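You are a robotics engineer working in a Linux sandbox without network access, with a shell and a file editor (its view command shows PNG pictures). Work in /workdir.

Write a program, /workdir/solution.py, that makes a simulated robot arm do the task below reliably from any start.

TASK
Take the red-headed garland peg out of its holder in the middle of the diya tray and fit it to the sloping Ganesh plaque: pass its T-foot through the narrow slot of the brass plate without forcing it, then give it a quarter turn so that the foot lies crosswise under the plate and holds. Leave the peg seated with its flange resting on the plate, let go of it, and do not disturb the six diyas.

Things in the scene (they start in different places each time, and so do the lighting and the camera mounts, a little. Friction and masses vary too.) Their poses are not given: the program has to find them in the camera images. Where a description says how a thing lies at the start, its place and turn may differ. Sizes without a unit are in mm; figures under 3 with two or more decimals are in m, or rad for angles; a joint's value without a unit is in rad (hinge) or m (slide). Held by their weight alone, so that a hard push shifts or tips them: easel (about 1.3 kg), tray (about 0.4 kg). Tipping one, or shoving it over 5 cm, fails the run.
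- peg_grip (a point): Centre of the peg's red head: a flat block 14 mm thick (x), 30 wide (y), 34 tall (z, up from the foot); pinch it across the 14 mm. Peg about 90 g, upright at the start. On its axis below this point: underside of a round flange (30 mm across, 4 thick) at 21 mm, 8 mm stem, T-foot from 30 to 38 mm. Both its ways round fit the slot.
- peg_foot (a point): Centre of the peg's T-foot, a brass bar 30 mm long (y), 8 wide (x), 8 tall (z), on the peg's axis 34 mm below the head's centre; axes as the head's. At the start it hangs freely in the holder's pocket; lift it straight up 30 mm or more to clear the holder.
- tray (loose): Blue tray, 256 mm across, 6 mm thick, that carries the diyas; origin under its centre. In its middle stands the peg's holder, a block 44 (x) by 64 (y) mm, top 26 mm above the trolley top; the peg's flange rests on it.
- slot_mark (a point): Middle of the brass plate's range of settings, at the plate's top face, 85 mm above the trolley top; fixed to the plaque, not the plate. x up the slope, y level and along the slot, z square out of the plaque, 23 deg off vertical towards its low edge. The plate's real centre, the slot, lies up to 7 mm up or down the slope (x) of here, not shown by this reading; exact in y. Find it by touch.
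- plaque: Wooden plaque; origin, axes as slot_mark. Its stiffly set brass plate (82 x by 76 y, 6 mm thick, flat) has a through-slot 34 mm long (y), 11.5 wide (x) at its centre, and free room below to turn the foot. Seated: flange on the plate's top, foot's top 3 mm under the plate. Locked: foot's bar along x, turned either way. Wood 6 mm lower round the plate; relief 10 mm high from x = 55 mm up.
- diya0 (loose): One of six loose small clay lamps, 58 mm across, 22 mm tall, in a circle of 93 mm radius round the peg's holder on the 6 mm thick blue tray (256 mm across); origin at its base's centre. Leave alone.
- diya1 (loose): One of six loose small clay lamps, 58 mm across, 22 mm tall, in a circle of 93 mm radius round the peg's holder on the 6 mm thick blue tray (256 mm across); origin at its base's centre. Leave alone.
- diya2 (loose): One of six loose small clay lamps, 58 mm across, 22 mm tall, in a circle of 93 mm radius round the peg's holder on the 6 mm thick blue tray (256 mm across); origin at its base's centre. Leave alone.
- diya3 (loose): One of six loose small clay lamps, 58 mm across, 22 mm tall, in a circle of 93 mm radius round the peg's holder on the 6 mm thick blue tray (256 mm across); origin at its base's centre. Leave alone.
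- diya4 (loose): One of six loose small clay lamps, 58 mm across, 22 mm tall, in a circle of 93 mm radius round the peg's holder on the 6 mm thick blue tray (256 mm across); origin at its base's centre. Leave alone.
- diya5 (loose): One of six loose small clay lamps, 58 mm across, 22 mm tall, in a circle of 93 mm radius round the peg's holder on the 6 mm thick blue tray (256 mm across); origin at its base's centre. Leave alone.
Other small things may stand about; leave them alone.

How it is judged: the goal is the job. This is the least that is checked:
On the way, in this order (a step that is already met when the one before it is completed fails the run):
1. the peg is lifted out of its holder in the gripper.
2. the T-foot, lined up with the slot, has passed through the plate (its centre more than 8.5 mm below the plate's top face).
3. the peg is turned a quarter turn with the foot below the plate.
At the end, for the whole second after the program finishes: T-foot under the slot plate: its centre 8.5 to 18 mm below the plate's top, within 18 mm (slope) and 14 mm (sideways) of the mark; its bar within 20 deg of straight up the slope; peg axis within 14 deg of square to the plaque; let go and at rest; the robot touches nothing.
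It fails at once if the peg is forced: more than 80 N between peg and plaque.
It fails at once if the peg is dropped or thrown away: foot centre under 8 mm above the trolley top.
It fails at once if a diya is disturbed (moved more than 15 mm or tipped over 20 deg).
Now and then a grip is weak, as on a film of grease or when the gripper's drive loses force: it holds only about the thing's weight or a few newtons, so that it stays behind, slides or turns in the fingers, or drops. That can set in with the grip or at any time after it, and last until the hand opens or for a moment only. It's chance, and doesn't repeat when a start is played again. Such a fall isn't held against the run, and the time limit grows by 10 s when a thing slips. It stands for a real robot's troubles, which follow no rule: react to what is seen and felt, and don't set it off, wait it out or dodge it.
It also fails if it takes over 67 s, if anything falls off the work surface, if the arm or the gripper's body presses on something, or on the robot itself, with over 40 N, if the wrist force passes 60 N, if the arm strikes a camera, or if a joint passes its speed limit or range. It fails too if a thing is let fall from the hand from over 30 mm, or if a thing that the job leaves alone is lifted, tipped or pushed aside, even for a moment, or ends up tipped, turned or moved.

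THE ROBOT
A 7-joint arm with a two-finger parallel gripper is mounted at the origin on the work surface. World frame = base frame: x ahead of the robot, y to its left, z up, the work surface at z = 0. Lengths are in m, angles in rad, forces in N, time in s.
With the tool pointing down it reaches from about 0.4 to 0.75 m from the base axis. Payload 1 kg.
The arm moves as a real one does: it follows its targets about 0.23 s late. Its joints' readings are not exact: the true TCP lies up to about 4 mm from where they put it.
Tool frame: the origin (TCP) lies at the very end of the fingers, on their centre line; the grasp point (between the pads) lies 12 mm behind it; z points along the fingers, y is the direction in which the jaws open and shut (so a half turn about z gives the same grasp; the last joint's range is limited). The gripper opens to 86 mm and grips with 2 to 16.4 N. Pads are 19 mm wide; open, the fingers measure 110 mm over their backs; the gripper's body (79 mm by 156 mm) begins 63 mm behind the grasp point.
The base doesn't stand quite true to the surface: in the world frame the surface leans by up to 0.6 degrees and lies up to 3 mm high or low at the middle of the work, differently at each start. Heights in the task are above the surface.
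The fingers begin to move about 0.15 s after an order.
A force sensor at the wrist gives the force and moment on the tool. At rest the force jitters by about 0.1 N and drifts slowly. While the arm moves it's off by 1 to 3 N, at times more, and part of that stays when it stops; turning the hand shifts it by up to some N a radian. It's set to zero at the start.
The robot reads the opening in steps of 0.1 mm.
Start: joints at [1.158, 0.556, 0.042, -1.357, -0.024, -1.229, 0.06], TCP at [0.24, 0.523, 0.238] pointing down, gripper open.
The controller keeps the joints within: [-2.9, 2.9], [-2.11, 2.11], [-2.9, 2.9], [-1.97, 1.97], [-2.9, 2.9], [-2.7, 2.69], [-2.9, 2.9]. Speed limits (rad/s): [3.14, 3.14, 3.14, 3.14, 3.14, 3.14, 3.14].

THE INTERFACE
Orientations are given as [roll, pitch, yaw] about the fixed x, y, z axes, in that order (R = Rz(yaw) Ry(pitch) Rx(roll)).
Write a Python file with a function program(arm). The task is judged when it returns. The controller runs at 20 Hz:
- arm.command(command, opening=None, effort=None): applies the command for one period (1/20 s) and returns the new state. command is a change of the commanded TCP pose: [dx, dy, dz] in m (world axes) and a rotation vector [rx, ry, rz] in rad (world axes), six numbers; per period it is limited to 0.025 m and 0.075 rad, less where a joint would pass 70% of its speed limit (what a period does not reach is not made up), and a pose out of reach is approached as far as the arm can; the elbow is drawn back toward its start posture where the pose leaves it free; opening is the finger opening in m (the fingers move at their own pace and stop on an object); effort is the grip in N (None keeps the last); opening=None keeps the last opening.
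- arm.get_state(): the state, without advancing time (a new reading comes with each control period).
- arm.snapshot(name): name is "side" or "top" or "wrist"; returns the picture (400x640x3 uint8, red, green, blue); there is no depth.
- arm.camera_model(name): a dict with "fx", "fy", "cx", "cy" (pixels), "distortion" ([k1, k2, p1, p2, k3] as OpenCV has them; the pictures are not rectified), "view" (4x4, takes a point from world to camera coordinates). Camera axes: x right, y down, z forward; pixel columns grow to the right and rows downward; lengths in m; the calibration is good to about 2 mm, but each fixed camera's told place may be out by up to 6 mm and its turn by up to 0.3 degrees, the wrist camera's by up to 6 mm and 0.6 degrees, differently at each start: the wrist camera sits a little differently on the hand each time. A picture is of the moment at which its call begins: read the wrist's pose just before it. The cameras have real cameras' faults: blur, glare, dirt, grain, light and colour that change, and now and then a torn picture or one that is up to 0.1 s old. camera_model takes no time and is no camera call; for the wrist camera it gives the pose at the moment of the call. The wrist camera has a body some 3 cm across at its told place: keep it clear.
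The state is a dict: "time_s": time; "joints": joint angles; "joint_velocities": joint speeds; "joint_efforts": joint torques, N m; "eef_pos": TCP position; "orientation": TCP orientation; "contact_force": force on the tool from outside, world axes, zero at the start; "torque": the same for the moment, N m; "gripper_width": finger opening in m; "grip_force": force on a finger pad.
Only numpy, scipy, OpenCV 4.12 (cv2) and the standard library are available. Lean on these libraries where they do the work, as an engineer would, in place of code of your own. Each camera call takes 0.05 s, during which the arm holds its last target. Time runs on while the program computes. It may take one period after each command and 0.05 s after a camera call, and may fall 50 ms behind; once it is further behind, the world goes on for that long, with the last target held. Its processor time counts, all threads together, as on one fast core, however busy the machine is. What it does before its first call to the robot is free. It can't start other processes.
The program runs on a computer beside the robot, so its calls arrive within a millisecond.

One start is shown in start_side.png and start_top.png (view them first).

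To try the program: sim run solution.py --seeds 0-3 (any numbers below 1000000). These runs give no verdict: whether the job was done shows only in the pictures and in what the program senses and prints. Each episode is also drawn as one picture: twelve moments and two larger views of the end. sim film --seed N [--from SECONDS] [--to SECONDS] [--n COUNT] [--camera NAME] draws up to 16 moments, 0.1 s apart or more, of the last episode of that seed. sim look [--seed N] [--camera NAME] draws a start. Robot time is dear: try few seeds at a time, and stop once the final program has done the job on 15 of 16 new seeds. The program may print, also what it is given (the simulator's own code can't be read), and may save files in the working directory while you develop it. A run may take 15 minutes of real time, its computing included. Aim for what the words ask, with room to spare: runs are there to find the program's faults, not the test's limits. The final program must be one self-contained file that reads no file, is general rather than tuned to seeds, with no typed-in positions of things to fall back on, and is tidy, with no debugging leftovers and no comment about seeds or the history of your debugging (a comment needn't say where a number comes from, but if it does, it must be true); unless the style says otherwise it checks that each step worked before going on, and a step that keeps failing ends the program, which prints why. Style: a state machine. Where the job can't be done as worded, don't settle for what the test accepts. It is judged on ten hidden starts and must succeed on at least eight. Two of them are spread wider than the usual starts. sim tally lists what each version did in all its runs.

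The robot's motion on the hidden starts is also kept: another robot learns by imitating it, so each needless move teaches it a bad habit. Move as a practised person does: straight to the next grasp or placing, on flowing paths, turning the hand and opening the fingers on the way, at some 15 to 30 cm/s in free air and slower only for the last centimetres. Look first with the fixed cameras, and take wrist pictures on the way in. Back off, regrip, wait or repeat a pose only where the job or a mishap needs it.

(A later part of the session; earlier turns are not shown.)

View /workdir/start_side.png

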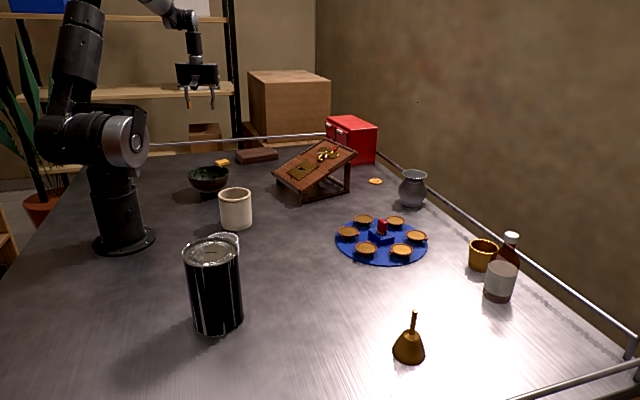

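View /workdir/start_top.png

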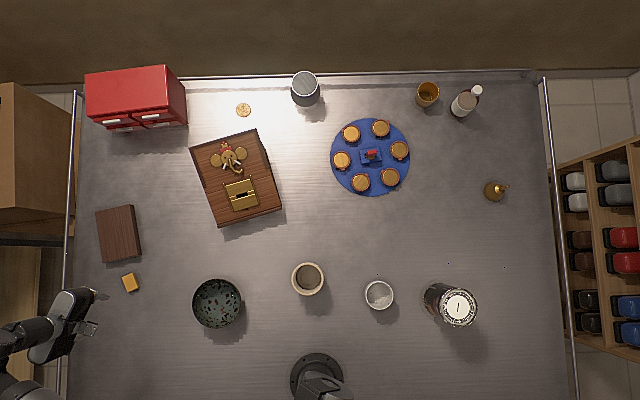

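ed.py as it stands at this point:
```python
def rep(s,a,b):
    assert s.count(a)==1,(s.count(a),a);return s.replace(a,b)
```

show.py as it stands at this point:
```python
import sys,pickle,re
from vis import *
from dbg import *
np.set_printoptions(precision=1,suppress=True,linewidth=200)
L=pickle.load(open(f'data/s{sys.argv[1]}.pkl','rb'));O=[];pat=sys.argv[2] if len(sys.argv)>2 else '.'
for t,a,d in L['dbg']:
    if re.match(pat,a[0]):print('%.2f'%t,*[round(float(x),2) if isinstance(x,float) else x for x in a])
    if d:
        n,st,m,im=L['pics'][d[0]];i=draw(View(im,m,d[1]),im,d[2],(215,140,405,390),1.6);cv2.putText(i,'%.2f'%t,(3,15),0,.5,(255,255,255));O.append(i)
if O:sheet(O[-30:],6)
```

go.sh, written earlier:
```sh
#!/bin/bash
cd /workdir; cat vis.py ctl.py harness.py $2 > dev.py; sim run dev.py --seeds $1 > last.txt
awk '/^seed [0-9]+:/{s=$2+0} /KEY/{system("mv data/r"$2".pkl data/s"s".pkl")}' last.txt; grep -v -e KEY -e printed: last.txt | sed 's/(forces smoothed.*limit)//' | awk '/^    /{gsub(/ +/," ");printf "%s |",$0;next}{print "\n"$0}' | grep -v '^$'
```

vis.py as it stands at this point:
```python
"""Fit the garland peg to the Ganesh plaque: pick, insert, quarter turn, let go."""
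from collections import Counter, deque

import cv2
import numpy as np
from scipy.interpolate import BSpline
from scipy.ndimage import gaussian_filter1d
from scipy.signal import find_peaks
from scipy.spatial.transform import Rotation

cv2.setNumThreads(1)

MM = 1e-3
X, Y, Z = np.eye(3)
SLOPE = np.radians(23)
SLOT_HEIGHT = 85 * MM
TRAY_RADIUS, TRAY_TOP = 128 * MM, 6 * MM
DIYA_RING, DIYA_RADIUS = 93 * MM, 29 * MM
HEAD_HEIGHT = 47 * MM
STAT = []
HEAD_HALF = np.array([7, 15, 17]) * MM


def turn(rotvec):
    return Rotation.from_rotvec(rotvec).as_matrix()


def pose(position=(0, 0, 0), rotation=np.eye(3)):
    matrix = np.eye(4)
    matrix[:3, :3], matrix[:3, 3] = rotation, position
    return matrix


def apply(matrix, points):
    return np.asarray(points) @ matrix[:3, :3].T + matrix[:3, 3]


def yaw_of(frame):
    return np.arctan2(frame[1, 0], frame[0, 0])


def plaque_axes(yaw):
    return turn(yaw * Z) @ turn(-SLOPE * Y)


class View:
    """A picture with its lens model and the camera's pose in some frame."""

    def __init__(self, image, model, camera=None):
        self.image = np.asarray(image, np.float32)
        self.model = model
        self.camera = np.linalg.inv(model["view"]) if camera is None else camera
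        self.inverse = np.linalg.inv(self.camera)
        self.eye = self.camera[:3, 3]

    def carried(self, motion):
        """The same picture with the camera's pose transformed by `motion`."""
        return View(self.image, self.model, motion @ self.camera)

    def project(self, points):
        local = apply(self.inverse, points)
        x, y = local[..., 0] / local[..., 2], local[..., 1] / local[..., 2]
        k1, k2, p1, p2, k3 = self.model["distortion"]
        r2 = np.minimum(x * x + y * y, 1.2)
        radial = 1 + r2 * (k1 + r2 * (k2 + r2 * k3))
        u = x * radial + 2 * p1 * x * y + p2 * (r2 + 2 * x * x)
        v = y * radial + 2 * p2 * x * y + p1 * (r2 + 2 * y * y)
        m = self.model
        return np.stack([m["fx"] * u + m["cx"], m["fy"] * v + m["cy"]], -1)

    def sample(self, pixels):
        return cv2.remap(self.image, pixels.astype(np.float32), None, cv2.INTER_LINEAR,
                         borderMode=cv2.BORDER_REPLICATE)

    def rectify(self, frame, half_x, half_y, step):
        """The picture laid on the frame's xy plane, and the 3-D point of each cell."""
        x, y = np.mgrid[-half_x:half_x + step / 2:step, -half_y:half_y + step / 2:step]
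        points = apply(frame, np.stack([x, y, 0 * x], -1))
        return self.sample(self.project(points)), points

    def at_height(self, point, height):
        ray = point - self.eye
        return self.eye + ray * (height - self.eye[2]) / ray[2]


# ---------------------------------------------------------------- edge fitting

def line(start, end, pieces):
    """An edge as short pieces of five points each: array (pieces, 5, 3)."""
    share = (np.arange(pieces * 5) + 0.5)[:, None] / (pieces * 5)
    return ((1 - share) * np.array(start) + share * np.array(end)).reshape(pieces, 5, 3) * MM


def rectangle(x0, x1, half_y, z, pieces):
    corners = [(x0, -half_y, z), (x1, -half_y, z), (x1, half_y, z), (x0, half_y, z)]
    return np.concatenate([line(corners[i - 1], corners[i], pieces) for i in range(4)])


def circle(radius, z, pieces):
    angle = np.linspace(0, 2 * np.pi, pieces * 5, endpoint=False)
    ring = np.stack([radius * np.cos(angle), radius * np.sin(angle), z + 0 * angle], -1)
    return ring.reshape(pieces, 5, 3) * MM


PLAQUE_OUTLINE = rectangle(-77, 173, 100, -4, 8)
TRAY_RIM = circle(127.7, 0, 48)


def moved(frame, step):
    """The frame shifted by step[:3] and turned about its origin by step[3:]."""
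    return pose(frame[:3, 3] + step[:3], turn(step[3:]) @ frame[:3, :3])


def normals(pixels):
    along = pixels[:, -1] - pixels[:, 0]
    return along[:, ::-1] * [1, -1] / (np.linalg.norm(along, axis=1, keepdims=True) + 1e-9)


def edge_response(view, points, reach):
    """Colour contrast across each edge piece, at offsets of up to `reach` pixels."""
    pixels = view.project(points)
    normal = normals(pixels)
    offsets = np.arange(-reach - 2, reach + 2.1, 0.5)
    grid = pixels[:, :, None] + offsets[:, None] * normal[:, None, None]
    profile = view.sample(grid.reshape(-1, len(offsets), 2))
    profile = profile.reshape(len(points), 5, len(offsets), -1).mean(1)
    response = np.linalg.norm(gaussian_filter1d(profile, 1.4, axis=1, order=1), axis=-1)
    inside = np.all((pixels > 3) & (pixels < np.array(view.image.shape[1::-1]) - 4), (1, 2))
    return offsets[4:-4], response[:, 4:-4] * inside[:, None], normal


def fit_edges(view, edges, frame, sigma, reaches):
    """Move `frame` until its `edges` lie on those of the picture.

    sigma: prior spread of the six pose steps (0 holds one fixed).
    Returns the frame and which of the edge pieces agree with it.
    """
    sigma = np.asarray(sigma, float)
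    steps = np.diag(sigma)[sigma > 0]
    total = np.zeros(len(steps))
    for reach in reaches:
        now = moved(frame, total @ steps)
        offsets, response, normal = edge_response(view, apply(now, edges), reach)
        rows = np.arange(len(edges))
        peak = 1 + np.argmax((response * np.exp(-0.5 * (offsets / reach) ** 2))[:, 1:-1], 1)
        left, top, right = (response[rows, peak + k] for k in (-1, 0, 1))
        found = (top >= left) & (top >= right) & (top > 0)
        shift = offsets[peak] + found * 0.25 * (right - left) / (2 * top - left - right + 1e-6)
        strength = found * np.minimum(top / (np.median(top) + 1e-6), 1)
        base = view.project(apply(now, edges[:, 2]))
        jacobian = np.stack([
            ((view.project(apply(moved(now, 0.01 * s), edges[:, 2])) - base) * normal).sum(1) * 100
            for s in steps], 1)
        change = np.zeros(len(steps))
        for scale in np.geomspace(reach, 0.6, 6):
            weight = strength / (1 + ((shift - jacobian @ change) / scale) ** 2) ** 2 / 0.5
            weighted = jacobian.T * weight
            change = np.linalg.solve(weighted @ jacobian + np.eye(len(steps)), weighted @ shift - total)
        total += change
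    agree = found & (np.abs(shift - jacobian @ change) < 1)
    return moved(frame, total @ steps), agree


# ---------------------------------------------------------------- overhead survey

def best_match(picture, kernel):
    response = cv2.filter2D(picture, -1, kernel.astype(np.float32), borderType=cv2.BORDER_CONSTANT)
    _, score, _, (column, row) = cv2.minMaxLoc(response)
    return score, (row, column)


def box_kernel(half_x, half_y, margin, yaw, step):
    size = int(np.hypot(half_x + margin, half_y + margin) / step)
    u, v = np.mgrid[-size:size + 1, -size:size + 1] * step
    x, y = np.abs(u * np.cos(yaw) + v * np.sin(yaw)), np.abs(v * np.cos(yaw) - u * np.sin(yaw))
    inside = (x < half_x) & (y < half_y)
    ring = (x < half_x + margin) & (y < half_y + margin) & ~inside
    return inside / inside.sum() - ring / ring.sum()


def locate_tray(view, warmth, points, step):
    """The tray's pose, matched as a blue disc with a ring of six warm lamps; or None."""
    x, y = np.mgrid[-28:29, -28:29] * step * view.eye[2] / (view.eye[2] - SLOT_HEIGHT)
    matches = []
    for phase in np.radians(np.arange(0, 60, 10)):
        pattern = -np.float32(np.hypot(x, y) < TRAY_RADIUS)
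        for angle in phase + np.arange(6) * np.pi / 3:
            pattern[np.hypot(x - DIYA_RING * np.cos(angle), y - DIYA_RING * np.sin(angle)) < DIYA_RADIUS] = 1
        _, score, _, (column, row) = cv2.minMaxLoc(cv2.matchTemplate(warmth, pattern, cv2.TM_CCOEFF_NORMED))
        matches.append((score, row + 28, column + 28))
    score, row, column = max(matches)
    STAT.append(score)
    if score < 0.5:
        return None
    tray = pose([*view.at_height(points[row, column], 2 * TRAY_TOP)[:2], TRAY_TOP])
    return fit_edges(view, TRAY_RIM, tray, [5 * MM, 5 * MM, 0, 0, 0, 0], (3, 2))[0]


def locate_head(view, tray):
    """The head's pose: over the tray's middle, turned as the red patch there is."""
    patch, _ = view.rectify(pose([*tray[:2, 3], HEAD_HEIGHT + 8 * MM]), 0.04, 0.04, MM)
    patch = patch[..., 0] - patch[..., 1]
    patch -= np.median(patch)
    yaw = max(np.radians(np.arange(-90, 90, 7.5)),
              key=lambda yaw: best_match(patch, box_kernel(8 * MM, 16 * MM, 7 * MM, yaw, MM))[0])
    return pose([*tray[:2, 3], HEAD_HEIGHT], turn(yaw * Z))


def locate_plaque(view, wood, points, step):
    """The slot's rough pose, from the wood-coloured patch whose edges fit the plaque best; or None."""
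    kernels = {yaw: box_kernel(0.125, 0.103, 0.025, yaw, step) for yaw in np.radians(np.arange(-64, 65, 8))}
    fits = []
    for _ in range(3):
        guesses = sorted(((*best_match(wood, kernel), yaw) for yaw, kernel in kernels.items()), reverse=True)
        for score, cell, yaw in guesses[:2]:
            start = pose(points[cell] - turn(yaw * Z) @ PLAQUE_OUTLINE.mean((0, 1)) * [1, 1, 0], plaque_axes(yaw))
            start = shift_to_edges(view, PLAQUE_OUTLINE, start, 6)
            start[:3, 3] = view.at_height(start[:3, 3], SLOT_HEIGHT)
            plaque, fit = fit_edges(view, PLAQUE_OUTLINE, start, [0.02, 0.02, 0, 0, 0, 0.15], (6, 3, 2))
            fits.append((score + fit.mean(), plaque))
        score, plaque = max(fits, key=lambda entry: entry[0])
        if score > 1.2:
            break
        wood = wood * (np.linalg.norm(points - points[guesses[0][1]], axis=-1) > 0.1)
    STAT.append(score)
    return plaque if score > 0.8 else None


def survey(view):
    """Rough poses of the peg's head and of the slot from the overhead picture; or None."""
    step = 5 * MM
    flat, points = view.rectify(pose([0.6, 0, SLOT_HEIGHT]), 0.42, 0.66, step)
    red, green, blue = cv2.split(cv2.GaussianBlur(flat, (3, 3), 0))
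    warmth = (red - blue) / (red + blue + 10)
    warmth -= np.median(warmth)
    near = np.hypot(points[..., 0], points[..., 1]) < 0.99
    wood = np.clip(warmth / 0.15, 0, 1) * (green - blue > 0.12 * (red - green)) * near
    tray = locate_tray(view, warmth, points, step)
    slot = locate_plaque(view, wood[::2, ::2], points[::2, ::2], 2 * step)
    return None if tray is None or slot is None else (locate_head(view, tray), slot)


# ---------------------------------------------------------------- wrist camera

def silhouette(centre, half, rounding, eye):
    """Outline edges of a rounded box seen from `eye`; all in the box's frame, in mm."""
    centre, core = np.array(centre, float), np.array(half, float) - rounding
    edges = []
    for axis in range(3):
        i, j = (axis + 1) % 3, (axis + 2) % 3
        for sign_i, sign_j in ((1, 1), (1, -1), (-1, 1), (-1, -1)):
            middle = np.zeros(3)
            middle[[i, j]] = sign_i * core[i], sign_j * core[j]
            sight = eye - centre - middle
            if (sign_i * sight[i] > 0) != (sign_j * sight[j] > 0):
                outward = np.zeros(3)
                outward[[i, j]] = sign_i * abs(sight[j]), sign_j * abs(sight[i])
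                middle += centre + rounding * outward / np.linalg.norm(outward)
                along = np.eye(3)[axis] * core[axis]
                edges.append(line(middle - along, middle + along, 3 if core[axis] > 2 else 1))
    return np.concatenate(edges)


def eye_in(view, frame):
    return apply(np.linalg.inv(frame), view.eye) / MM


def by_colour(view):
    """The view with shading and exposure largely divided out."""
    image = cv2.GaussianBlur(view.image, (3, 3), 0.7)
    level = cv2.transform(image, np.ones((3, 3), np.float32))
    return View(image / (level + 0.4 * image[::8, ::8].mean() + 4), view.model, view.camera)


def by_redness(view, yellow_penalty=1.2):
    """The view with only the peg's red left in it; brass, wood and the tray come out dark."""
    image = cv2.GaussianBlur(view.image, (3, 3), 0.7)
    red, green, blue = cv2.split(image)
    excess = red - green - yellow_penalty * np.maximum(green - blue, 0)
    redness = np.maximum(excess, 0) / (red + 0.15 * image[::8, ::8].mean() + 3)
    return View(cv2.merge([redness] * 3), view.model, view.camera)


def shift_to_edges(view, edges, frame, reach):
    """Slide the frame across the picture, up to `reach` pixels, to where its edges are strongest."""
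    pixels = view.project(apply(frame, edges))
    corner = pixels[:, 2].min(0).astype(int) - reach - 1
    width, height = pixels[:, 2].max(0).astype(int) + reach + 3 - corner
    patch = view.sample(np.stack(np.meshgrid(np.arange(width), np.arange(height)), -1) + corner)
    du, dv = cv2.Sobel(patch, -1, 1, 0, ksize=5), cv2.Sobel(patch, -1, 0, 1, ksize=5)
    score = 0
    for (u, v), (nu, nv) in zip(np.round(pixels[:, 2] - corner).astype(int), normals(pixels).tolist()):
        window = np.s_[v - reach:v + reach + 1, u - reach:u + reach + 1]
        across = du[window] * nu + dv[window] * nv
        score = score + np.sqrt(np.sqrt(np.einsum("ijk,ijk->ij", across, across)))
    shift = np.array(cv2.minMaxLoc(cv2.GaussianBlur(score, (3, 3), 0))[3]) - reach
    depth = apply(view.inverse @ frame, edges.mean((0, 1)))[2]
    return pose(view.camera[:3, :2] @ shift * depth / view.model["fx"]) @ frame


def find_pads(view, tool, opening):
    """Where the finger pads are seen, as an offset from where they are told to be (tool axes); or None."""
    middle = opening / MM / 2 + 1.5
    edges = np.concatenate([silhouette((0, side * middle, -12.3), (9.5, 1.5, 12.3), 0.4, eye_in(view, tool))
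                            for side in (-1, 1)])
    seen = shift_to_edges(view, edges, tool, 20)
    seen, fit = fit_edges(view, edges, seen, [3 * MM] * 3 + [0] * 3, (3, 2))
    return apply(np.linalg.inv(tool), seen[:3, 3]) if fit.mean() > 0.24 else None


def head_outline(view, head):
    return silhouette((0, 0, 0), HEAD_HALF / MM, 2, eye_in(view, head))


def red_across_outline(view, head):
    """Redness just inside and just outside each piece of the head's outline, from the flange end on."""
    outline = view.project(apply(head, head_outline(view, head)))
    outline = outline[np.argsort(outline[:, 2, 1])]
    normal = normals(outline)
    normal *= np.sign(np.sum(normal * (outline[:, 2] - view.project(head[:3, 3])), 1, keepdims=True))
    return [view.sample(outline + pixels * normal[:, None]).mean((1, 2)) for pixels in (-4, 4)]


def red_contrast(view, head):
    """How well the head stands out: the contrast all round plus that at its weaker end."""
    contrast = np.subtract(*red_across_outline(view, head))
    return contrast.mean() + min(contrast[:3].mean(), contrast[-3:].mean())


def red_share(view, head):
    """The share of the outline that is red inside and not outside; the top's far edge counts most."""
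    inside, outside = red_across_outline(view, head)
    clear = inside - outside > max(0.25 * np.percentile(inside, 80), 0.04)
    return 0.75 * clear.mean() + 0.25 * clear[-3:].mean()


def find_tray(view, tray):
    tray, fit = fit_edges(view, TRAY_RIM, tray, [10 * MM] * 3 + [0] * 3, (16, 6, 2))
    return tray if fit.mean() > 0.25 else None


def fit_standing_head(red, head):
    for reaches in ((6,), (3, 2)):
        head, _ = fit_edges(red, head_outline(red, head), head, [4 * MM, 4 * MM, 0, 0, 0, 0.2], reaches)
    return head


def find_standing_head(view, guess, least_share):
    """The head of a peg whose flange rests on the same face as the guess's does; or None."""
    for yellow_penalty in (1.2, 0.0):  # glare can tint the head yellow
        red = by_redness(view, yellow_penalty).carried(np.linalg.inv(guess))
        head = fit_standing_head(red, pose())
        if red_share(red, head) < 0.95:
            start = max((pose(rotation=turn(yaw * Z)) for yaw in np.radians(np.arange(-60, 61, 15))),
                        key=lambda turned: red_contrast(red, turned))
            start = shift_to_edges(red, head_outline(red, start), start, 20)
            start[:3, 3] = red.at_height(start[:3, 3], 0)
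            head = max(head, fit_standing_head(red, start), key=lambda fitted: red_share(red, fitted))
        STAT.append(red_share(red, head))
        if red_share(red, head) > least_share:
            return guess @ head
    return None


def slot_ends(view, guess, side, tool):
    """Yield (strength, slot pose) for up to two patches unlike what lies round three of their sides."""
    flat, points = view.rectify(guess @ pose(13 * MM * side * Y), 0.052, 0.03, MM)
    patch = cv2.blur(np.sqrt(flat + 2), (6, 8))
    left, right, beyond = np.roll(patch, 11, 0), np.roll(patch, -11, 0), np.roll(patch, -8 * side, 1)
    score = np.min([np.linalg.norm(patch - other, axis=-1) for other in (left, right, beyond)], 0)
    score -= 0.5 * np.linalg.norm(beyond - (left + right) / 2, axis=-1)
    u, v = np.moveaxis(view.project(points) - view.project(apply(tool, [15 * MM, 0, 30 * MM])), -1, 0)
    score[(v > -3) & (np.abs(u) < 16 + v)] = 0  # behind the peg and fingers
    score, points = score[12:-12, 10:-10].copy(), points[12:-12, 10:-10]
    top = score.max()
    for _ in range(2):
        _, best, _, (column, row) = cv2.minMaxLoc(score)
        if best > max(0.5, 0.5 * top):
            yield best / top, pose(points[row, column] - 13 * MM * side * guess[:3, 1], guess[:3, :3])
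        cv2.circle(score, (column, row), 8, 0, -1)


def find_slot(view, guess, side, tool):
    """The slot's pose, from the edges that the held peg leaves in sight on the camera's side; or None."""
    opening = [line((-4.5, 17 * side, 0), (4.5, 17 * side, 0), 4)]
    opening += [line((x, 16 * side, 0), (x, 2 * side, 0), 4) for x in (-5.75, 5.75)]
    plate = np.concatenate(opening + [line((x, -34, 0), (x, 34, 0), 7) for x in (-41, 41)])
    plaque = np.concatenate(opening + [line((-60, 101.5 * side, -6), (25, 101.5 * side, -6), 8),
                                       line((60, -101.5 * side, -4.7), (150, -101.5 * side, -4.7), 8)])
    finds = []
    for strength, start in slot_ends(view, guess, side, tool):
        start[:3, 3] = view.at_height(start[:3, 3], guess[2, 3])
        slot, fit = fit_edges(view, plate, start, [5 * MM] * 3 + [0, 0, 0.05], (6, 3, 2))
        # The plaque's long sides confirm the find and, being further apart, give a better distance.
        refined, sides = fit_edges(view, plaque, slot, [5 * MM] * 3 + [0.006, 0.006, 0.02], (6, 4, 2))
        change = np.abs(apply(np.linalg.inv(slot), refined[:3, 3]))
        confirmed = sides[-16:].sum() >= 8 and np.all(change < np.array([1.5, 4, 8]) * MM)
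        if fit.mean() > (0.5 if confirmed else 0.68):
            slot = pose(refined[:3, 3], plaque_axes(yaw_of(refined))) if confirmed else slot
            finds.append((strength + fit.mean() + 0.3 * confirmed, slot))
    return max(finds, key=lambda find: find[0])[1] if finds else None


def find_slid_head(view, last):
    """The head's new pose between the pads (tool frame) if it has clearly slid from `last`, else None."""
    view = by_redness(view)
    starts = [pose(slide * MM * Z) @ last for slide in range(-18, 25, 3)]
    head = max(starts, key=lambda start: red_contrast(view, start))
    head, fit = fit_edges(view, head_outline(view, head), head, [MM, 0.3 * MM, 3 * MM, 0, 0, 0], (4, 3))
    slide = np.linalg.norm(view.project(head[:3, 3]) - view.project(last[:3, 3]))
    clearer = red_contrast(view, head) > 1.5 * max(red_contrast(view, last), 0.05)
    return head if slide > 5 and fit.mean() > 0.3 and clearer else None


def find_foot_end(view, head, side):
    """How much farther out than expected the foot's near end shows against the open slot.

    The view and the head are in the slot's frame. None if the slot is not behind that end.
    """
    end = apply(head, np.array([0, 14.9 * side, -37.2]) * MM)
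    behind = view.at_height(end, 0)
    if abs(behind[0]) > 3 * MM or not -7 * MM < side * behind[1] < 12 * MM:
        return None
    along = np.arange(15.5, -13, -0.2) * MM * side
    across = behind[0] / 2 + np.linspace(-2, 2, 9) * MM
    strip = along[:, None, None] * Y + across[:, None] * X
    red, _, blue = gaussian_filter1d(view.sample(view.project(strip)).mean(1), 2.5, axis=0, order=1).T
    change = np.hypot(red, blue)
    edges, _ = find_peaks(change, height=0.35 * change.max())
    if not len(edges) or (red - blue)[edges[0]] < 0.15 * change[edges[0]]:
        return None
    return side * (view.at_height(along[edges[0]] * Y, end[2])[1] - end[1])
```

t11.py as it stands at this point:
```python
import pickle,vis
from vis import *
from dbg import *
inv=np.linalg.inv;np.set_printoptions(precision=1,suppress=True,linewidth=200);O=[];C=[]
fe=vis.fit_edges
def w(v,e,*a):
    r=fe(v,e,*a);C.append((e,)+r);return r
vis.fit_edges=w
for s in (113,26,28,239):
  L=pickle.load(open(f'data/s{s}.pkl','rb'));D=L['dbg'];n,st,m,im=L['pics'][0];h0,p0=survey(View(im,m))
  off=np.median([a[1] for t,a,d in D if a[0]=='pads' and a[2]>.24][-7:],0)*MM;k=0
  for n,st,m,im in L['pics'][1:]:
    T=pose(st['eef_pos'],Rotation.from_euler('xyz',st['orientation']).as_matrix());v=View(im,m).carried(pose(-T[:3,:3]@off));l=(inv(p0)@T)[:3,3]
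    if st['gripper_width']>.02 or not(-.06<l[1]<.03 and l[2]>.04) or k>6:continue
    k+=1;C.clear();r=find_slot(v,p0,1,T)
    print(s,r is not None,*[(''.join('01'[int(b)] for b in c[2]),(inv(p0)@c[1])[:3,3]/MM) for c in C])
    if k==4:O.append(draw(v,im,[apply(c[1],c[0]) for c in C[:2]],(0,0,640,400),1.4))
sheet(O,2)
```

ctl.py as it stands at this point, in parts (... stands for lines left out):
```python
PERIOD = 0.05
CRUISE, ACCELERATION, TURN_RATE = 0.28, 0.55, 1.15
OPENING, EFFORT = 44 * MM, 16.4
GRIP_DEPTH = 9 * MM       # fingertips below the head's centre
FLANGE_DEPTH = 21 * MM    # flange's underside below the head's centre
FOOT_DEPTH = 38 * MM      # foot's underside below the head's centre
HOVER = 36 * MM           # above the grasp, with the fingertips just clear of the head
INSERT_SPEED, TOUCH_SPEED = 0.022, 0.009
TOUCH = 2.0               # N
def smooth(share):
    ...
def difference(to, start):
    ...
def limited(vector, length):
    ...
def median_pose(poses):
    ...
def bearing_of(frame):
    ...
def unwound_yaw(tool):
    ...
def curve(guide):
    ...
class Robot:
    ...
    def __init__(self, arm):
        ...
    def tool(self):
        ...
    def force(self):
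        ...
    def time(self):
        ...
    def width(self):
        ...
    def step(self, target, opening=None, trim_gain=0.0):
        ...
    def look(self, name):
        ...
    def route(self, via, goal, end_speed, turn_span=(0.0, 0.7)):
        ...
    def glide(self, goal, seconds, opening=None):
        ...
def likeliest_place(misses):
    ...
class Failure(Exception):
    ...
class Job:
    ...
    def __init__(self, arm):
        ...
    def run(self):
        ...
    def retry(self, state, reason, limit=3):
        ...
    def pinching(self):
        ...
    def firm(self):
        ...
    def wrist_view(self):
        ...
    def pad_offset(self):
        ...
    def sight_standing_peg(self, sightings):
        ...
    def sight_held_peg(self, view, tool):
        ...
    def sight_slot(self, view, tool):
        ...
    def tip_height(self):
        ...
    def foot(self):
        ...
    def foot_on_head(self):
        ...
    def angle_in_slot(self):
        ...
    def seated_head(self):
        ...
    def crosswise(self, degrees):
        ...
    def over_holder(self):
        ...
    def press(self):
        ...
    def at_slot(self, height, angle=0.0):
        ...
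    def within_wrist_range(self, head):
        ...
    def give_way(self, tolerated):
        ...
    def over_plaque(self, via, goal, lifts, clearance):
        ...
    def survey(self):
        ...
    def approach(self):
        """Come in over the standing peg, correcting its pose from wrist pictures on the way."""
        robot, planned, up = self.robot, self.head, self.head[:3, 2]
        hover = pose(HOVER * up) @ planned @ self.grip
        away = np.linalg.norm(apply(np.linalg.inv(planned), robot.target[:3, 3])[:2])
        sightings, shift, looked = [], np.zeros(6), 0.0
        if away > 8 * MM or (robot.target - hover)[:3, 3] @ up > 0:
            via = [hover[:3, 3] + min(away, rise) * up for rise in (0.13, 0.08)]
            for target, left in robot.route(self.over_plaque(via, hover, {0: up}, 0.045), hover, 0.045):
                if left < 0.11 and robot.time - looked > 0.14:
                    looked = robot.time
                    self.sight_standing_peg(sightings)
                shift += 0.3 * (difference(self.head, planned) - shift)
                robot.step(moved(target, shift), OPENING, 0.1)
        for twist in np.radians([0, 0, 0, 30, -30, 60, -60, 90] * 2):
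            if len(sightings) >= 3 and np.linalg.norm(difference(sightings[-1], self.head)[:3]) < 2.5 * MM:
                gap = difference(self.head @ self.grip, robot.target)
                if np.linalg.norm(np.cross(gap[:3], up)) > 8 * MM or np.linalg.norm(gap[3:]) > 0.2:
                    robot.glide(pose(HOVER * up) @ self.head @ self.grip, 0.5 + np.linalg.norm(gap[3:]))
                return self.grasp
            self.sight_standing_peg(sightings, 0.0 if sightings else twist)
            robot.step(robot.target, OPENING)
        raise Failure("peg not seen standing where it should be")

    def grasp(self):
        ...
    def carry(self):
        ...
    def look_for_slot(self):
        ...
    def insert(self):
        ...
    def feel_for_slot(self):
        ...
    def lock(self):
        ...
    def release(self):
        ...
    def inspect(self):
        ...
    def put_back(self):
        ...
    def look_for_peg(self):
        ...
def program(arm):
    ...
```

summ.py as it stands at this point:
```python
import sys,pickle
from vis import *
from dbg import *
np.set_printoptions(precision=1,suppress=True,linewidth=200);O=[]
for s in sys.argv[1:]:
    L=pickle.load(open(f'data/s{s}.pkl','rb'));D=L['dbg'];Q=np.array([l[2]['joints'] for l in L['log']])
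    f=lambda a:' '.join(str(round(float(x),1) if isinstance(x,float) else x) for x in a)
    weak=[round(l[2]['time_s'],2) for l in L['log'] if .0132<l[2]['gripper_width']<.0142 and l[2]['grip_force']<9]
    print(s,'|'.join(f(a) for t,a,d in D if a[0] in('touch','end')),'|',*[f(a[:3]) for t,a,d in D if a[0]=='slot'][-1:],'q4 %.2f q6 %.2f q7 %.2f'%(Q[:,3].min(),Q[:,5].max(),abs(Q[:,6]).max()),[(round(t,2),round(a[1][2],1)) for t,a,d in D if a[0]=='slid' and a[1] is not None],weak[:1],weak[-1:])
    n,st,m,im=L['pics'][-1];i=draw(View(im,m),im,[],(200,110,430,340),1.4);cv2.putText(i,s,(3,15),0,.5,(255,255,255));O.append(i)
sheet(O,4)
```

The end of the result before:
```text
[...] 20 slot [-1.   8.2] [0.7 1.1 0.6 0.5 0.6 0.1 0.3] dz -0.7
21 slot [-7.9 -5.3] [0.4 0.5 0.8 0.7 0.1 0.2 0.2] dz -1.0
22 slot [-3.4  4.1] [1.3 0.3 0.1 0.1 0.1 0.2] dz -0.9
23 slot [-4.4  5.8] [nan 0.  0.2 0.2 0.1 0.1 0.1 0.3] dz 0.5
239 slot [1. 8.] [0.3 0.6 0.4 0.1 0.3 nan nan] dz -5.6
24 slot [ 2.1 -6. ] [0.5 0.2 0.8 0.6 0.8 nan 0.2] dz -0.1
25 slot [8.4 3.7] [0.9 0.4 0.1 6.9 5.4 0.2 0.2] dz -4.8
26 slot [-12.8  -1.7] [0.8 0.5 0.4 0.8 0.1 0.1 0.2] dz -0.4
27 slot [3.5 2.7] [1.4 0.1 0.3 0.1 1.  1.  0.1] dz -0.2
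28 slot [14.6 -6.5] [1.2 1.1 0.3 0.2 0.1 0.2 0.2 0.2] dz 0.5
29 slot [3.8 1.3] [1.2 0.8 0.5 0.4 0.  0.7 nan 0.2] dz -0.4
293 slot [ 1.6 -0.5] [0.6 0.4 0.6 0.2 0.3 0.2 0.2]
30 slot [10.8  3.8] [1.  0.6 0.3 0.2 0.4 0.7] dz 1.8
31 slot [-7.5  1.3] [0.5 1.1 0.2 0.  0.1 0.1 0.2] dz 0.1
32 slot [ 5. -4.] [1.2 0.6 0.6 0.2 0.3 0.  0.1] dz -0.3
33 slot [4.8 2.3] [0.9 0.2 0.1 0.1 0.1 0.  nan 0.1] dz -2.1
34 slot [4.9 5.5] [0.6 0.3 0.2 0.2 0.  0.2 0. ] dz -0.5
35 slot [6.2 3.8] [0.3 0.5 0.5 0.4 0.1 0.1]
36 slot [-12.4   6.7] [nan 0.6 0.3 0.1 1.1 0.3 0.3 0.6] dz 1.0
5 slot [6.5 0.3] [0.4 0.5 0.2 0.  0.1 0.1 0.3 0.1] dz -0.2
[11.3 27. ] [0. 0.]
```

```bash
cd /workdir; sed -i 's/0.3 \* confirmed/confirmed/; s/max(0.5, 0.5 \* top)/max(0.5, 0.3 * top)/; s/(column, row), 8, 0, -1/(column, row), 6, 0, -1/; s/score -= 0.5 \* np/score -= 0.8 * np/' vis.py; python3 reg.py s | grep -E 'nan|[ []([3-9]|[0-9]{2})\.[0-9 ].*\] dz' | cut -c1-90; sed -i 's/(113,26,28,239)/(149,25)/; s/    k+=1;C.clear();r=find_slot(v,p0,1,T)/    k+=1;C.clear();r=find_slot(v,p0,int(np.sign(T[:3,0]@p0[:3,1])),T)/; s/k==4/k in(4,5)/; s/^    print(s,r is.*//; s/(0,0,640,400),1.4/(200,120,440,270),3/' t11.py; python3 t11.py
```

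View /workdir/m.png

```text
113 slot [-17.  -2.] [3.1 0.6 0.3 0.  0.1 0.4 nan 0.1] dz -0.0
123 slot [-0.2 -5.9] [ nan  1.2  0.1 19.5  0.4  0.4] dz 0.6
149 slot [5.2 2.8] [ 0.8  0.3  0.3  0.6  0.4 10.3  7.9  5.3] dz 1.0
20 slot [-1.   8.2] [0.7 1.1 0.6 0.5 0.6 0.1 0.2] dz -0.9
21 slot [-7.9 -5.3] [0.3 0.5 0.8 0.7 0.1 6.2 0.2] dz -1.5
22 slot [-3.4  4.1] [1.3 0.3 0.1 0.1 0.1 0.2] dz -0.9
23 slot [-4.4  5.8] [nan 0.  0.2 0.2 0.1 0.1 0.1 0.3] dz 0.5
239 slot [1. 8.] [0.3 0.6 0.4 0.1 0.3 nan nan] dz -5.6
24 slot [ 2.3 -5.9] [0.7 0.3 0.2 0.3 0.6 nan 0.3] dz -0.2
25 slot [8.3 3.8] [0.7 0.6 0.2 0.5 5.5 0.  0.2] dz -5.1
27 slot [3.5 2.7] [1.4 0.1 0.3 0.1 1.  1.  0.1] dz -0.2
28 slot [14.6 -6.5] [1.2 1.1 0.3 0.2 0.1 0.2 0.2 0.2] dz 0.5
29 slot [3.8 1.3] [1.2 0.8 0.5 0.4 0.  0.7 nan 0.2] dz -0.4
30 slot [10.8  3.7] [1.  0.6 0.3 0.2 0.4 0.7] dz 1.8
32 slot [ 5. -4.] [1.2 0.6 0.6 0.2 0.3 0.  0.1] dz -0.3
33 slot [4.8 2.3] [0.9 0.2 0.1 0.  0.1 0.1 6.7 0.2] dz -2.0
34 slot [5.  5.3] [0.8 0.4 0.1 0.  0.  0.  0.3] dz -0.9
36 slot [-12.3   6.7] [2.3 0.6 0.3 0.1 1.2 0.2 0.3 0.5] dz 1.1
5 slot [6.5 0.3] [0.4 0.5 0.2 0.  0.1 0.1 0.3 0.1] dz -0.2
```

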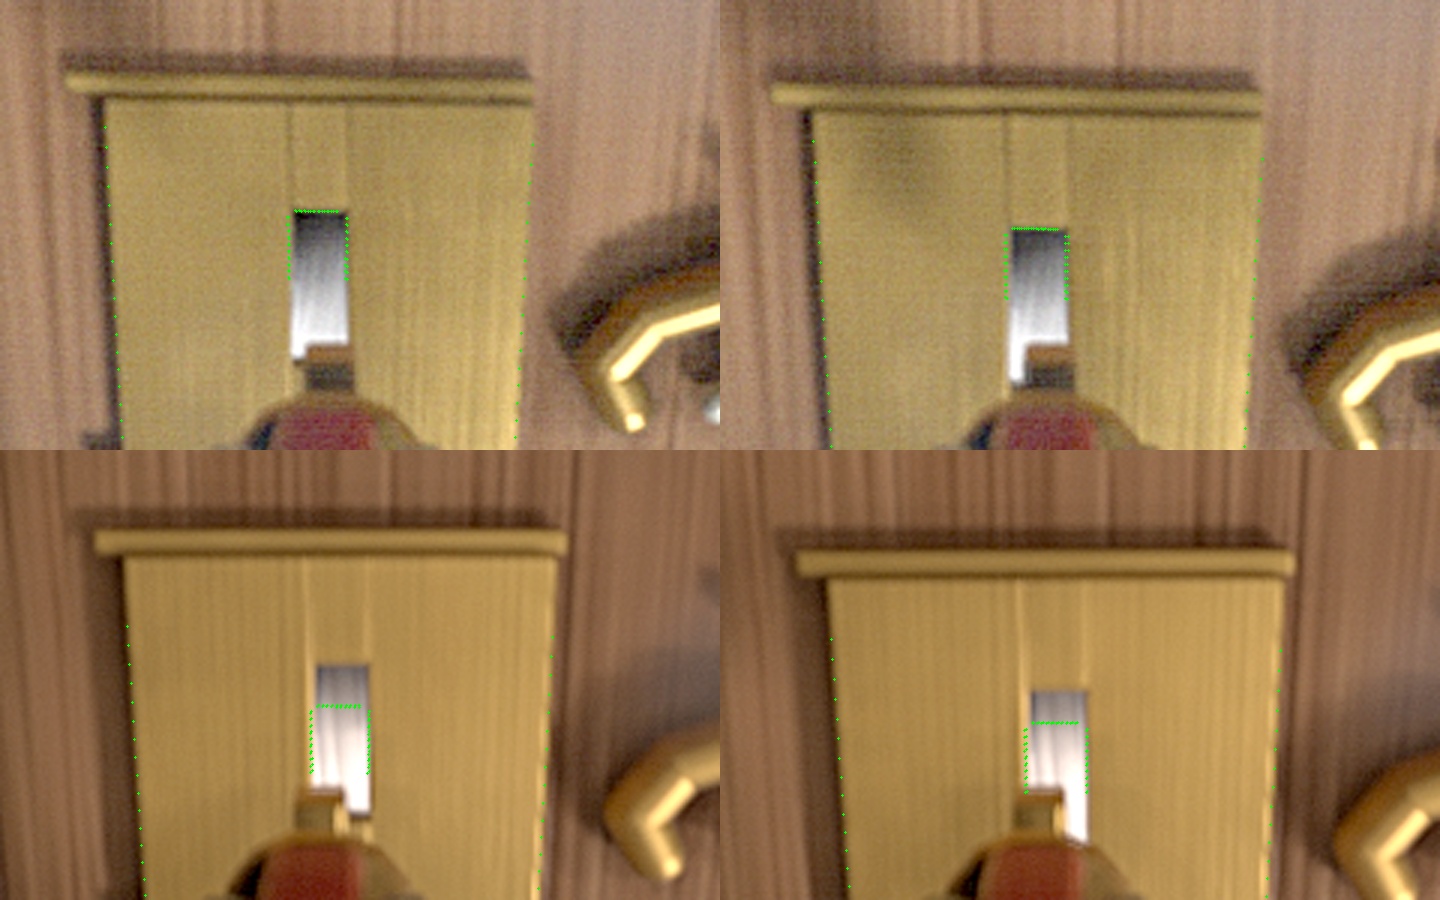

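```bash
cd /workdir; python3 - <<'E'
from ed import rep
s=open('vis.py').read()
s=rep(s,"    patch = cv2.blur(np.sqrt(flat + 2), (6, 8))\n","""    # The slot shows shadow or bright steel, so yellowness says more than brightness.
    patch = cv2.transform(cv2.blur(np.sqrt(flat + 2), (6, 8)), np.array([[1, 0, -1], [0, 1, -1], [0.15, 0.15, 0.15]]))
""")
s=rep(s,"if fit.mean() > (0.5 if confirmed else 0.68):","if fit.mean() > 0.5 and (confirmed or fit.mean() > 0.68 and fit[:4].sum() >= 3):")
s=rep(s,"np.roll(patch, -8 * side, 1)","np.roll(patch, -7 * side, 1)").replace("13 * MM * side","13.5 * MM * side")
open('vis.py','w').write(s)
s=open('ctl.py').read()
s=rep(s,"for twist in np.radians([0, 0, 0, 30, -30, 60, -60, 90] * 2):","for _ in range(16):")
s=rep(s,"(sightings, 0.0 if sightings else twist)","(sightings)")
open('ctl.py','w').write(s)
E
python3 reg.py s;  ./go.sh 239 i3.py| grep -v drawn; ./go.sh 33 i2.py| grep -v drawn; sed -i 's/\[.04,0,0\]/[.025,0,0]/' i5.py; ./go.sh 35 i5.py | grep -v drawn; python3 summ.py 239 33 35
```

View /workdir/m.png

```text
113 slot [-17.  -2.] [3.1 0.7 0.3 0.  0.1 0.3 0.2 0. ] dz -0.1
12 slot [-1.9 -0.6] [1.9 0.5 0.8 0.3 0.2 0.2 0.1] dz 6.7
123 slot [-0.2 -6. ] [nan 1.1 0.  nan nan 0.5] dz 0.6
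149 slot [5.1 3.1] [0.7 0.4 0.1 0.3 0.1 0.2 0.7 0.4] dz 1.0
157 slot [-3.3  8. ] [1.2 1.4 1.2 0.2 0.1 0.3 0.4] dz 2.2
2 slot [-3.1 -5.1] [1.1 1.2 0.7 0.1 0.3 0.6 0.2 0.1] dz 0.9
20 slot [-1.  8.] [0.6 1.  0.5 0.8 0.5 0.1 0.4] dz -1.2
21 slot [-8.  -5.5] [0.5 0.2 0.6 nan 0.2 0.6 0.4] dz -2.1
22 slot [-3.4  4.1] [1.3 0.3 0.1 0.1 0.1 0.2] dz -0.9
23 slot [-4.4  5.8] [nan 0.  0.3 0.2 0.1 0.1 0.1 0.2] dz 0.7
239 slot [1.1 8. ] [0.3 0.7 0.2 0.3 0.4 0.4 nan] dz -5.1
24 slot [ 2.1 -5.9] [0.6 0.2 0.7 0.6 0.9 nan 7.1] dz -0.1
25 slot [8.3 3.8] [0.8 0.7 0.2 0.6 0.2 0.  0.1] dz -5.2
26 slot [-12.7  -1.7] [0.8 0.5 0.1 0.8 0.1 0.1 0.2] dz -0.3
27 slot [3.5 2.7] [1.3 0.1 0.2 0.  1.  1.  0.1] dz -0.2
28 slot [14.6 -6.5] [1.3 1.1 0.3 0.2 0.1 0.1 0.2 0.2] dz 0.5
29 slot [3.8 1.3] [1.2 0.7 0.4 0.4 0.1 0.4 0.8 0.1] dz -0.2
293 slot [ 1.6 -0.5] [0.6 0.4 0.6 0.2 0.3 0.2 0.1]
30 slot [10.8  3.6] [1.1 0.5 0.2 0.2 0.3 0.7] dz 1.6
31 slot [-7.6  1.3] [1.9 1.1 0.2 0.  0.1 0.2 0.1] dz -0.4
32 slot [ 5. -4.] [1.2 0.6 0.6 0.2 0.3 0.  0.1] dz -0.4
33 slot [4.8 2.3] [0.9 0.2 0.1 0.1 0.1 0.1 nan 0.2] dz -2.1
34 slot [5.  5.3] [0.8 0.6 0.2 0.  0.  0.  0. ] dz -1.0
35 slot [6.  3.8] [0.3 0.5 0.6 0.2 0.3 0.1]
36 slot [-12.4   6.7] [nan 0.7 0.3 0.  1.1 0.3 0.3 0.6] dz 1.0
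5 slot [6.5 0.3] [0.5 0.5 0.2 0.1 0.1 0.1 0.3 0.1] dz -0.2
[10.8 21.8] [0. 0.]
seed 239: ran (9.7 s)
  peaks : {'wrist_N': 4.18, 'joint_speed': 0.23}
 0.0 s survey | 0.0 s approach | 4.4 s grasp | 5.5 s carry | Traceback (most recent call last): | File "/workdir/dev.py", line 1011, in program | try:_prog(_Rec(arm)) | ~~~~~^^^^^^^^^^^ | File "/workdir/dev.py", line 992, in program | Job(arm).run() | ~~~~~~~~~~~~^^ | File "/workdir/dev.py", line 614, in run | state = state() | File "/workdir/dev.py", line 827, in carry | self.sight_slot(view, tool) | ~~~~~~~~~~~~~~~^^^^^^^^^^^^ | File "/workdir/dev.py", line 674, in sight_slot | slot = None if hidden_by_peg else find_slot(view, self.slot_guess, self.side, tool) | ~~~~~~~~~^^^^^^^^^^^^^^^^^^^^^^^^^^^^^^^^^^^^^^^^ | TypeError: find_slot() takes 3 positional arguments but 4 were given |  |
1 run
seed 33: ran (19.0 s)
  peaks : {'wrist_N': 7.91, 'joint_speed': 0.35}
 0.0 s survey | 0.0 s approach | 3.1 s grasp | 4.2 s carry | 7.0 s insert | foot landed on the plate | 8.9 s feel_for_slot | 10.6 s insert | foot landed on the plate | 11.2 s feel_for_slot | 12.8 s insert | 14.7 s lock | 16.6 s release | 17.6 s inspect | Peg seated, locked and let go. |
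1 run
seed 35: ran (15.0 s)
  peaks : {'wrist_N': 11.13, 'joint_speed': 0.35}
 0.0 s survey | 0.0 s approach | 3.0 s grasp | 4.0 s carry | 8.2 s insert | 10.7 s lock | 12.6 s release | 13.5 s inspect | Peg seated, locked and let go. |
1 run
239  | q4 -1.79 q6 -0.57 q7 1.07 [] [] []
33 touch [-0.1  0.3  0.9] 35.7 20 [  0.    0.8 -38. ]|touch [ 3.3 -0.3  1.2] 35.9 1 [  0.    1.6 -38. ]|touch [  0.9   3.9 -15.5] 19.2 4 [  0.    1.5 -38. ]|end 0.0 -0.8 -94.1 | slot [ 618.3 -166.1   84.5] -8.3 q4 -1.77 q6 -0.37 q7 1.80 [(5.6, np.float64(-2.0)), (5.75, np.float64(-3.3))] [] []
35 touch [  0.    0.2 -16.9] 9.8 9 [ -0.   -0.8 -38. ]|end -4.7 1.8 88.5 | slot [ 585.3 -312.3   80.6] 15.5 q4 -1.65 q6 -0.58 q7 1.52 [] [] []
```

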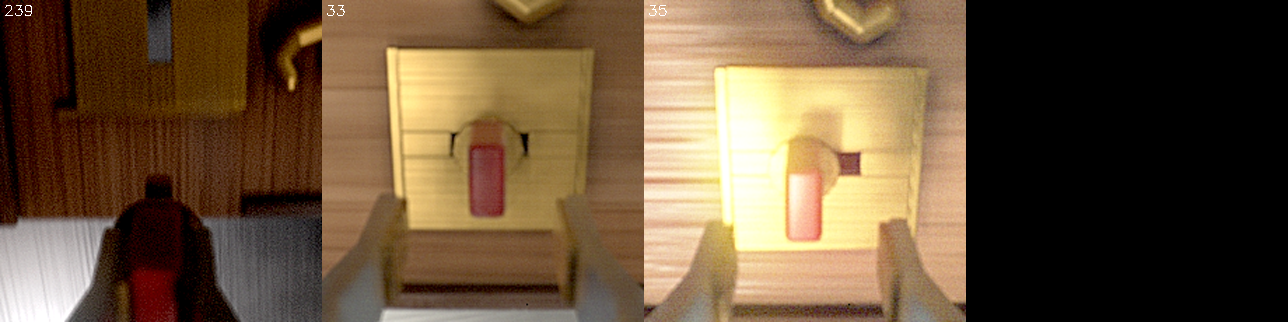

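```bash
cd /workdir; sed -i 's/(v,g,s)/(v,g,s,t)/g' i3.py; ./go.sh 239 i3.py| grep -v drawn; python3 summ.py 239; python3 show.py 35 'ins|turn' | tail -48 | awk 'NR<14||NR%3==0'; cat > ease.py <<'E'
import pickle,sys
from vis import *
inv=np.linalg.inv;np.set_printoptions(precision=1,suppress=True,linewidth=200)
for s in sys.argv[1:]:
  L=pickle.load(open(f'data/s{s}.pkl','rb'));D=L['dbg']
  off=np.median([a[1] for t,a,d in D if a[0]=='pads' and a[2]>.24][-7:],0)*MM
  S=[a for t,a,d in D if a[0]=='slot'][:7];old=pose(np.median([a[1] for a in S],0)*MM,plaque_axes(np.radians(np.median([a[2] for a in S]))))
  n,st,m,im=L['pics'][-1];T=pose(st['eef_pos'],Rotation.from_euler('xyz',st['orientation']).as_matrix());v=View(im,m).carried(pose(-T[:3,:3]@off))
  E=np.concatenate([line((41,-34,0),(41,34,0),10)]+[line((-41,k*12,0),(-41,k*34,0),4) for k in(1,-1)]+[line((-60,k*101.5,-6),(25,k*101.5,-6),8) for k in(1,-1)])
  p,f=fit_edges(v,E,shift_to_edges(v,E,old,16),[4*MM]*3+[0,0,.03],(4,2));print(s,(p-old)[:3,3]/MM,'%.1f deg'%np.degrees(yaw_of(p)-yaw_of(old)),'%.1f'%f.mean())
E
python3 ease.py 35 33 239 34 293 23 28 29 30 31 32 36 123 149
```

```text
seed 239: stopped at 33.70 s: the program stopped with an error, or used up its computing time (33.7 s)
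  peaks : {'wrist_N': 9.84, 'joint_speed': 0.34}
 Traceback (most recent call last): | File "/workdir/dev.py", line 1014, in program | ~~~~~~~~^^^^^^^^^^^^^^^^^^^^^^^^^^^^^^^^^^ | OSError: [Errno 27] File too large | 0.0 s survey | 0.0 s approach | 4.4 s grasp | 5.5 s carry | 9.4 s insert | foot landed on the plate | 10.8 s feel_for_slot | 12.4 s insert | foot landed on the plate | 13.1 s feel_for_slot | 14.8 s insert | foot landed on the plate | 15.6 s feel_for_slot | 17.2 s insert | foot landed on the plate | 17.9 s feel_for_slot | 19.6 s insert | foot landed on the plate | 20.3 s feel_for_slot | 21.9 s insert | foot landed on the plate | 22.6 s feel_for_slot | 24.2 s insert | foot landed on the plate | 24.9 s feel_for_slot | 26.6 s insert | foot landed on the plate | 27.2 s feel_for_slot | 28.9 s insert | 30.7 s lock | 32.6 s release | 33.5 s inspect | Peg seated, locked and let go. |
1 run
239  | q4 -1.79 q6 -0.57 q7 1.07 [] [] []
10.15 ins -15.2 [ -0.1   0.6 -11.6] [ 0.4 -0.2  0.2]
10.20 ins -15.65 [ -0.1   0.7 -12.6] [ 0.  -0.1  0.2]
10.25 ins -16.1 [ -0.1   0.8 -13.4] [ 0.1 -0.1 -0. ]
10.30 ins -16.55 [ -0.    0.7 -14. ] [-0.3 -0.1  0.2]
10.35 ins -17.0 [  0.    0.6 -14.6] [ 0.1 -0.4  0.1]
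10.40 ins -17.45 [  0.1   0.5 -15. ] [0.2 0.1 0.1]
10.45 ins -17.9 [  0.1   0.4 -15.5] [-0.2 -0.   0.2]
10.50 ins -18.35 [  0.2   0.4 -15.9] [ 0.   0.1 -0.1]
10.55 ins -18.8 [  0.1   0.4 -16.4] [-0.3  0.2  0. ]
10.60 ins -19.25 [ -0.1   0.6 -16.9] [0.2 0.5 3.6]
10.70 turn -16.22 [  0.    0.1 -16.9] [-0.2  0.6  3.8] 13.91
10.75 turn -16.15 [  0.    0.1 -16.9] [-0.1  0.9  4.3] 13.91
10.80 turn -16.05 [  0.    0.1 -16.9] [0.3 0.9 4.8] 13.91
10.90 turn -15.8 [ -0.1   0.1 -16.9] [0.9 0.9 6.8] 13.91
11.05 turn -15.01 [ -0.8  -0.3 -17. ] [ 1.5  1.5 11.9] 13.91
11.20 turn -14.85 [ -1.7  -0.9 -17. ] [1.1 1.1 8.6] 13.91
11.35 turn -14.85 [ -2.3  -0.9 -17. ] [0.9 0.3 8.5] 13.91
11.50 turn -14.85 [ -2.9  -0.9 -17. ] [ 0.4 -1.2  6.8] 13.91
11.65 turn -14.85 [ -3.2  -0.8 -17.1] [-0.3  0.2  6.5] 13.91
11.80 turn -14.85 [ -3.2  -0.6 -17.1] [ 0.2 -0.2  6.3] 13.91
11.95 turn -14.85 [ -3.2  -0.4 -17.1] [ 0.2 -0.9  5.2] 13.91
12.10 turn -14.85 [ -3.2  -0.2 -17.2] [-0.4 -0.1  5.8] 13.91
12.25 turn -14.85 [ -3.1   0.1 -17.2] [-0.4 -0.3  6.3] 13.91
12.40 turn -14.85 [ -3.    0.2 -17.2] [ 0.4 -0.1  5.4] 13.91
12.55 turn -14.85 [ -2.9   0.3 -17.2] [ 0.5 -0.3  5.6] 13.91
35 [-1.7 -4.6 -2.6] 0.0 deg 0.6
33 [ 2.1 -1.6  0.1] -0.4 deg 0.7
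mv: cannot stat 'data/r.pkl': No such file or directory
numpy/_core/fromnumeric.py:3860: RuntimeWarning: Mean of empty slice.
  return _methods._mean(a, axis=axis, dtype=dtype,
numpy/_core/_methods.py:144: RuntimeWarning: invalid value encountered in scalar divide
  ret = ret.dtype.type(ret / rcount)
/workdir/vis.py:287: RuntimeWarning: invalid value encountered in cast
  corner = pixels[:, 2].min(0).astype(int) - reach - 1
/workdir/vis.py:288: RuntimeWarning: invalid value encountered in cast
  width, height = pixels[:, 2].max(0).astype(int) + reach + 3 - corner
/workdir/vis.py:292: RuntimeWarning: invalid value encountered in cast
  for (u, v), (nu, nv) in zip(np.round(pixels[:, 2] - corner).astype(int), normals(pixels).tolist()):
/workdir/vis.py:293: RuntimeWarning: overflow encountered in scalar subtract
  window = np.s_[v - reach:v + reach + 1, u - reach:u + reach + 1]
Traceback (most recent call last):
  File "/workdir/ease.py", line 10, in <module>
    p,f=fit_edges(v,E,shift_to_edges(v,E,old,16),[4*MM]*3+[0,0,.03],(4,2));print(s,(p-old)[:3,3]/MM,'%.1f deg'%np.degrees(yaw_of(p)-yaw_of(old)),'%.1f'%f.mean())
                      ~~~~~~~~~~~~~~^^^^^^^^^^^^
  File "/workdir/vis.py", line 296, in shift_to_edges
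    shift = np.array(cv2.minMaxLoc(cv2.GaussianBlur(score, (3, 3), 0))[3]) - reach
                                   ~~~~~~~~~~~~~~~~^^^^^^^^^^^^^^^^^^
cv2.error: OpenCV(4.12.0) /io/opencv/modules/imgproc/src/smooth.dispatch.cpp:618: error: (-215:Assertion failed) !_src.empty() in function 'GaussianBlur'
```

```bash
cd /workdir; rm -f data/r*.pkl data/s239.pkl; cat >> ease.py <<'E'
  U=np.array([[a[1],*a[2],*a[3]] for t,a,d in D if a[0]=='turn']);print('     F',U[::4,6],'z',U[::4,3]-U[0,3],'cmd',U[::4,0]-U[0,3])
E
python3 ease.py 35 33 34 293 23 28 29 30 31 32 36 123 149
```

```text
35 [-1.7 -4.6 -2.6] 0.0 deg 0.6
     F [ 3.8  6.8 11.3  7.8  6.8  7.9  5.5  5.8  5.6  5.8] z [ 0.  -0.1 -0.1 -0.1 -0.2 -0.2 -0.3 -0.3 -0.3 -0.3] cmd [0.6 1.1 2.  2.  2.  2.  2.  2.  2.  2. ]
33 [ 2.1 -1.6  0.1] -0.4 deg 0.7
     F [8.3 7.6 3.7 2.6 2.6 2.  3.1 4.9 5.3 5. ] z [0.  0.  0.2 0.2 0.3 0.3 0.4 0.4 0.4 0.4] cmd [0.8 1.8 2.  2.  2.  2.  2.  2.  2.  2. ]
34 [ 1.7 -1.3 -1.8] -0.3 deg 0.7
     F [ 5.8  2.9 -0.6 -0.1  1.5  2.9  2.8  3.1  2.8  2.4] z [0.  0.1 0.5 0.3 0.2 0.3 0.3 0.4 0.4 0.4] cmd [ 0.1  0.7  0.5  0.1 -0.2 -0.2 -0.   0.2  0.3  0.5]
293 [ 0.4  0.3 -0.3] -0.2 deg 0.7
     F [0.6 3.  8.  7.5 4.3 2.9 3.4 3.4 3.9 3.6] z [ 0.  -0.  -0.2 -0.2 -0.1 -0.   0.1  0.1  0.1  0.1] cmd [-0.1 -0.2  0.5  1.4  1.9  2.   2.   2.   2.   2. ]
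23 [ 1.8 -1.5  1.6] -0.2 deg 0.8
     F [9.8 8.9 0.2 1.2 0.8 2.1 3.1 2.5 3.8 3.3] z [0.  0.  0.3 0.4 0.3 0.3 0.3 0.4 0.4 0.4] cmd [0.2 1.5 1.8 1.5 1.3 1.3 1.4 1.6 1.8 2. ]
28 [-0.  -2.5 -0.9] 0.1 deg 0.8
     F [ 8.7 10.3  0.5  1.2  1.3  3.5  3.1  4.2  4.9  4.2] z [ 0.  -0.   0.1  0.1  0.1  0.2  0.3  0.4  0.4  0.5] cmd [0.2 1.4 2.  1.8 1.8 1.9 2.  2.  2.  2. ]
29 [ 2.7 -1.4 -1.3] -0.3 deg 0.7
     F [5.6 5.3 0.1 0.4 0.5 1.8 1.8 2.4 2.8 3.4] z [0.  0.  0.5 0.5 0.2 0.2 0.3 0.3 0.4 0.4] cmd [0.1 0.7 0.7 0.4 0.1 0.  0.1 0.  0.2 0.3]
30 [ 2.3  0.2 -1.3] -0.5 deg 0.8
     F [7.1 1.3 0.2 1.2 0.9 3.1 2.8 3.2 3.1 2.4] z [0.  0.1 0.5 0.4 0.2 0.2 0.2 0.2 0.3 0.3] cmd [ 0.1  0.8  0.5  0.1 -0.1 -0.1  0.   0.2  0.4  0.5]
31 [ 1.2 -1.7 -1.1] -0.6 deg 0.8
     F [ 8.2  2.3 -0.3  0.2  0.4 -0.5  1.5  3.1  2.4  2.9] z [ 0.  -0.1  1.3  1.3  1.   0.6  0.3  0.3  0.3  0.4] cmd [ 0.4  1.   0.8  0.5  0.2 -0.1 -0.5 -0.6 -0.4 -0.2]
32 [ 4.3 -3.   0.1] -0.0 deg 0.8
     F [7.9 7.1 1.  0.9 0.6 0.8 1.8 3.6 4.1 2.3] z [0.  0.  0.7 1.  0.7 0.3 0.3 0.3 0.4 0.5] cmd [0.2 1.1 1.4 1.2 0.9 0.7 0.4 0.4 0.7 1.1]
36 [ 1.6 -3.1  0.5] 0.2 deg 0.9
     F [4.5 4.3 1.7 1.6 2.6 2.4 2.  4.2 3.1 2.4] z [ 0.  -0.   0.1  0.2  0.2  0.2  0.3  0.3  0.3  0.3] cmd [0.1 0.5 0.8 0.7 0.7 0.7 0.7 0.9 1.1 1.3]
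123 [ 3.7 -0.3  2.5] 0.2 deg 0.8
     F [9.8 9.5 0.5 0.8 1.8 4.4 4.3 5.3 5.1 5.6] z [ 0.  -0.   0.3  0.5  0.4  0.5  0.6  0.8  0.8  0.9] cmd [0.3 1.6 2.  1.7 1.4 1.6 1.9 2.  2.  2. ]
149 [ 5.9  0.1 -1.4] 0.2 deg 0.7
     F [12.2  7.8  0.3  1.   1.9  3.2  3.3  3.5  3.9  3.6] z [ 0.  -0.1  0.1  0.3  0.1  0.2  0.3  0.4  0.5  0.5] cmd [0.4 1.7 1.9 1.6 1.5 1.6 1.9 2.  2.  2. ]
```

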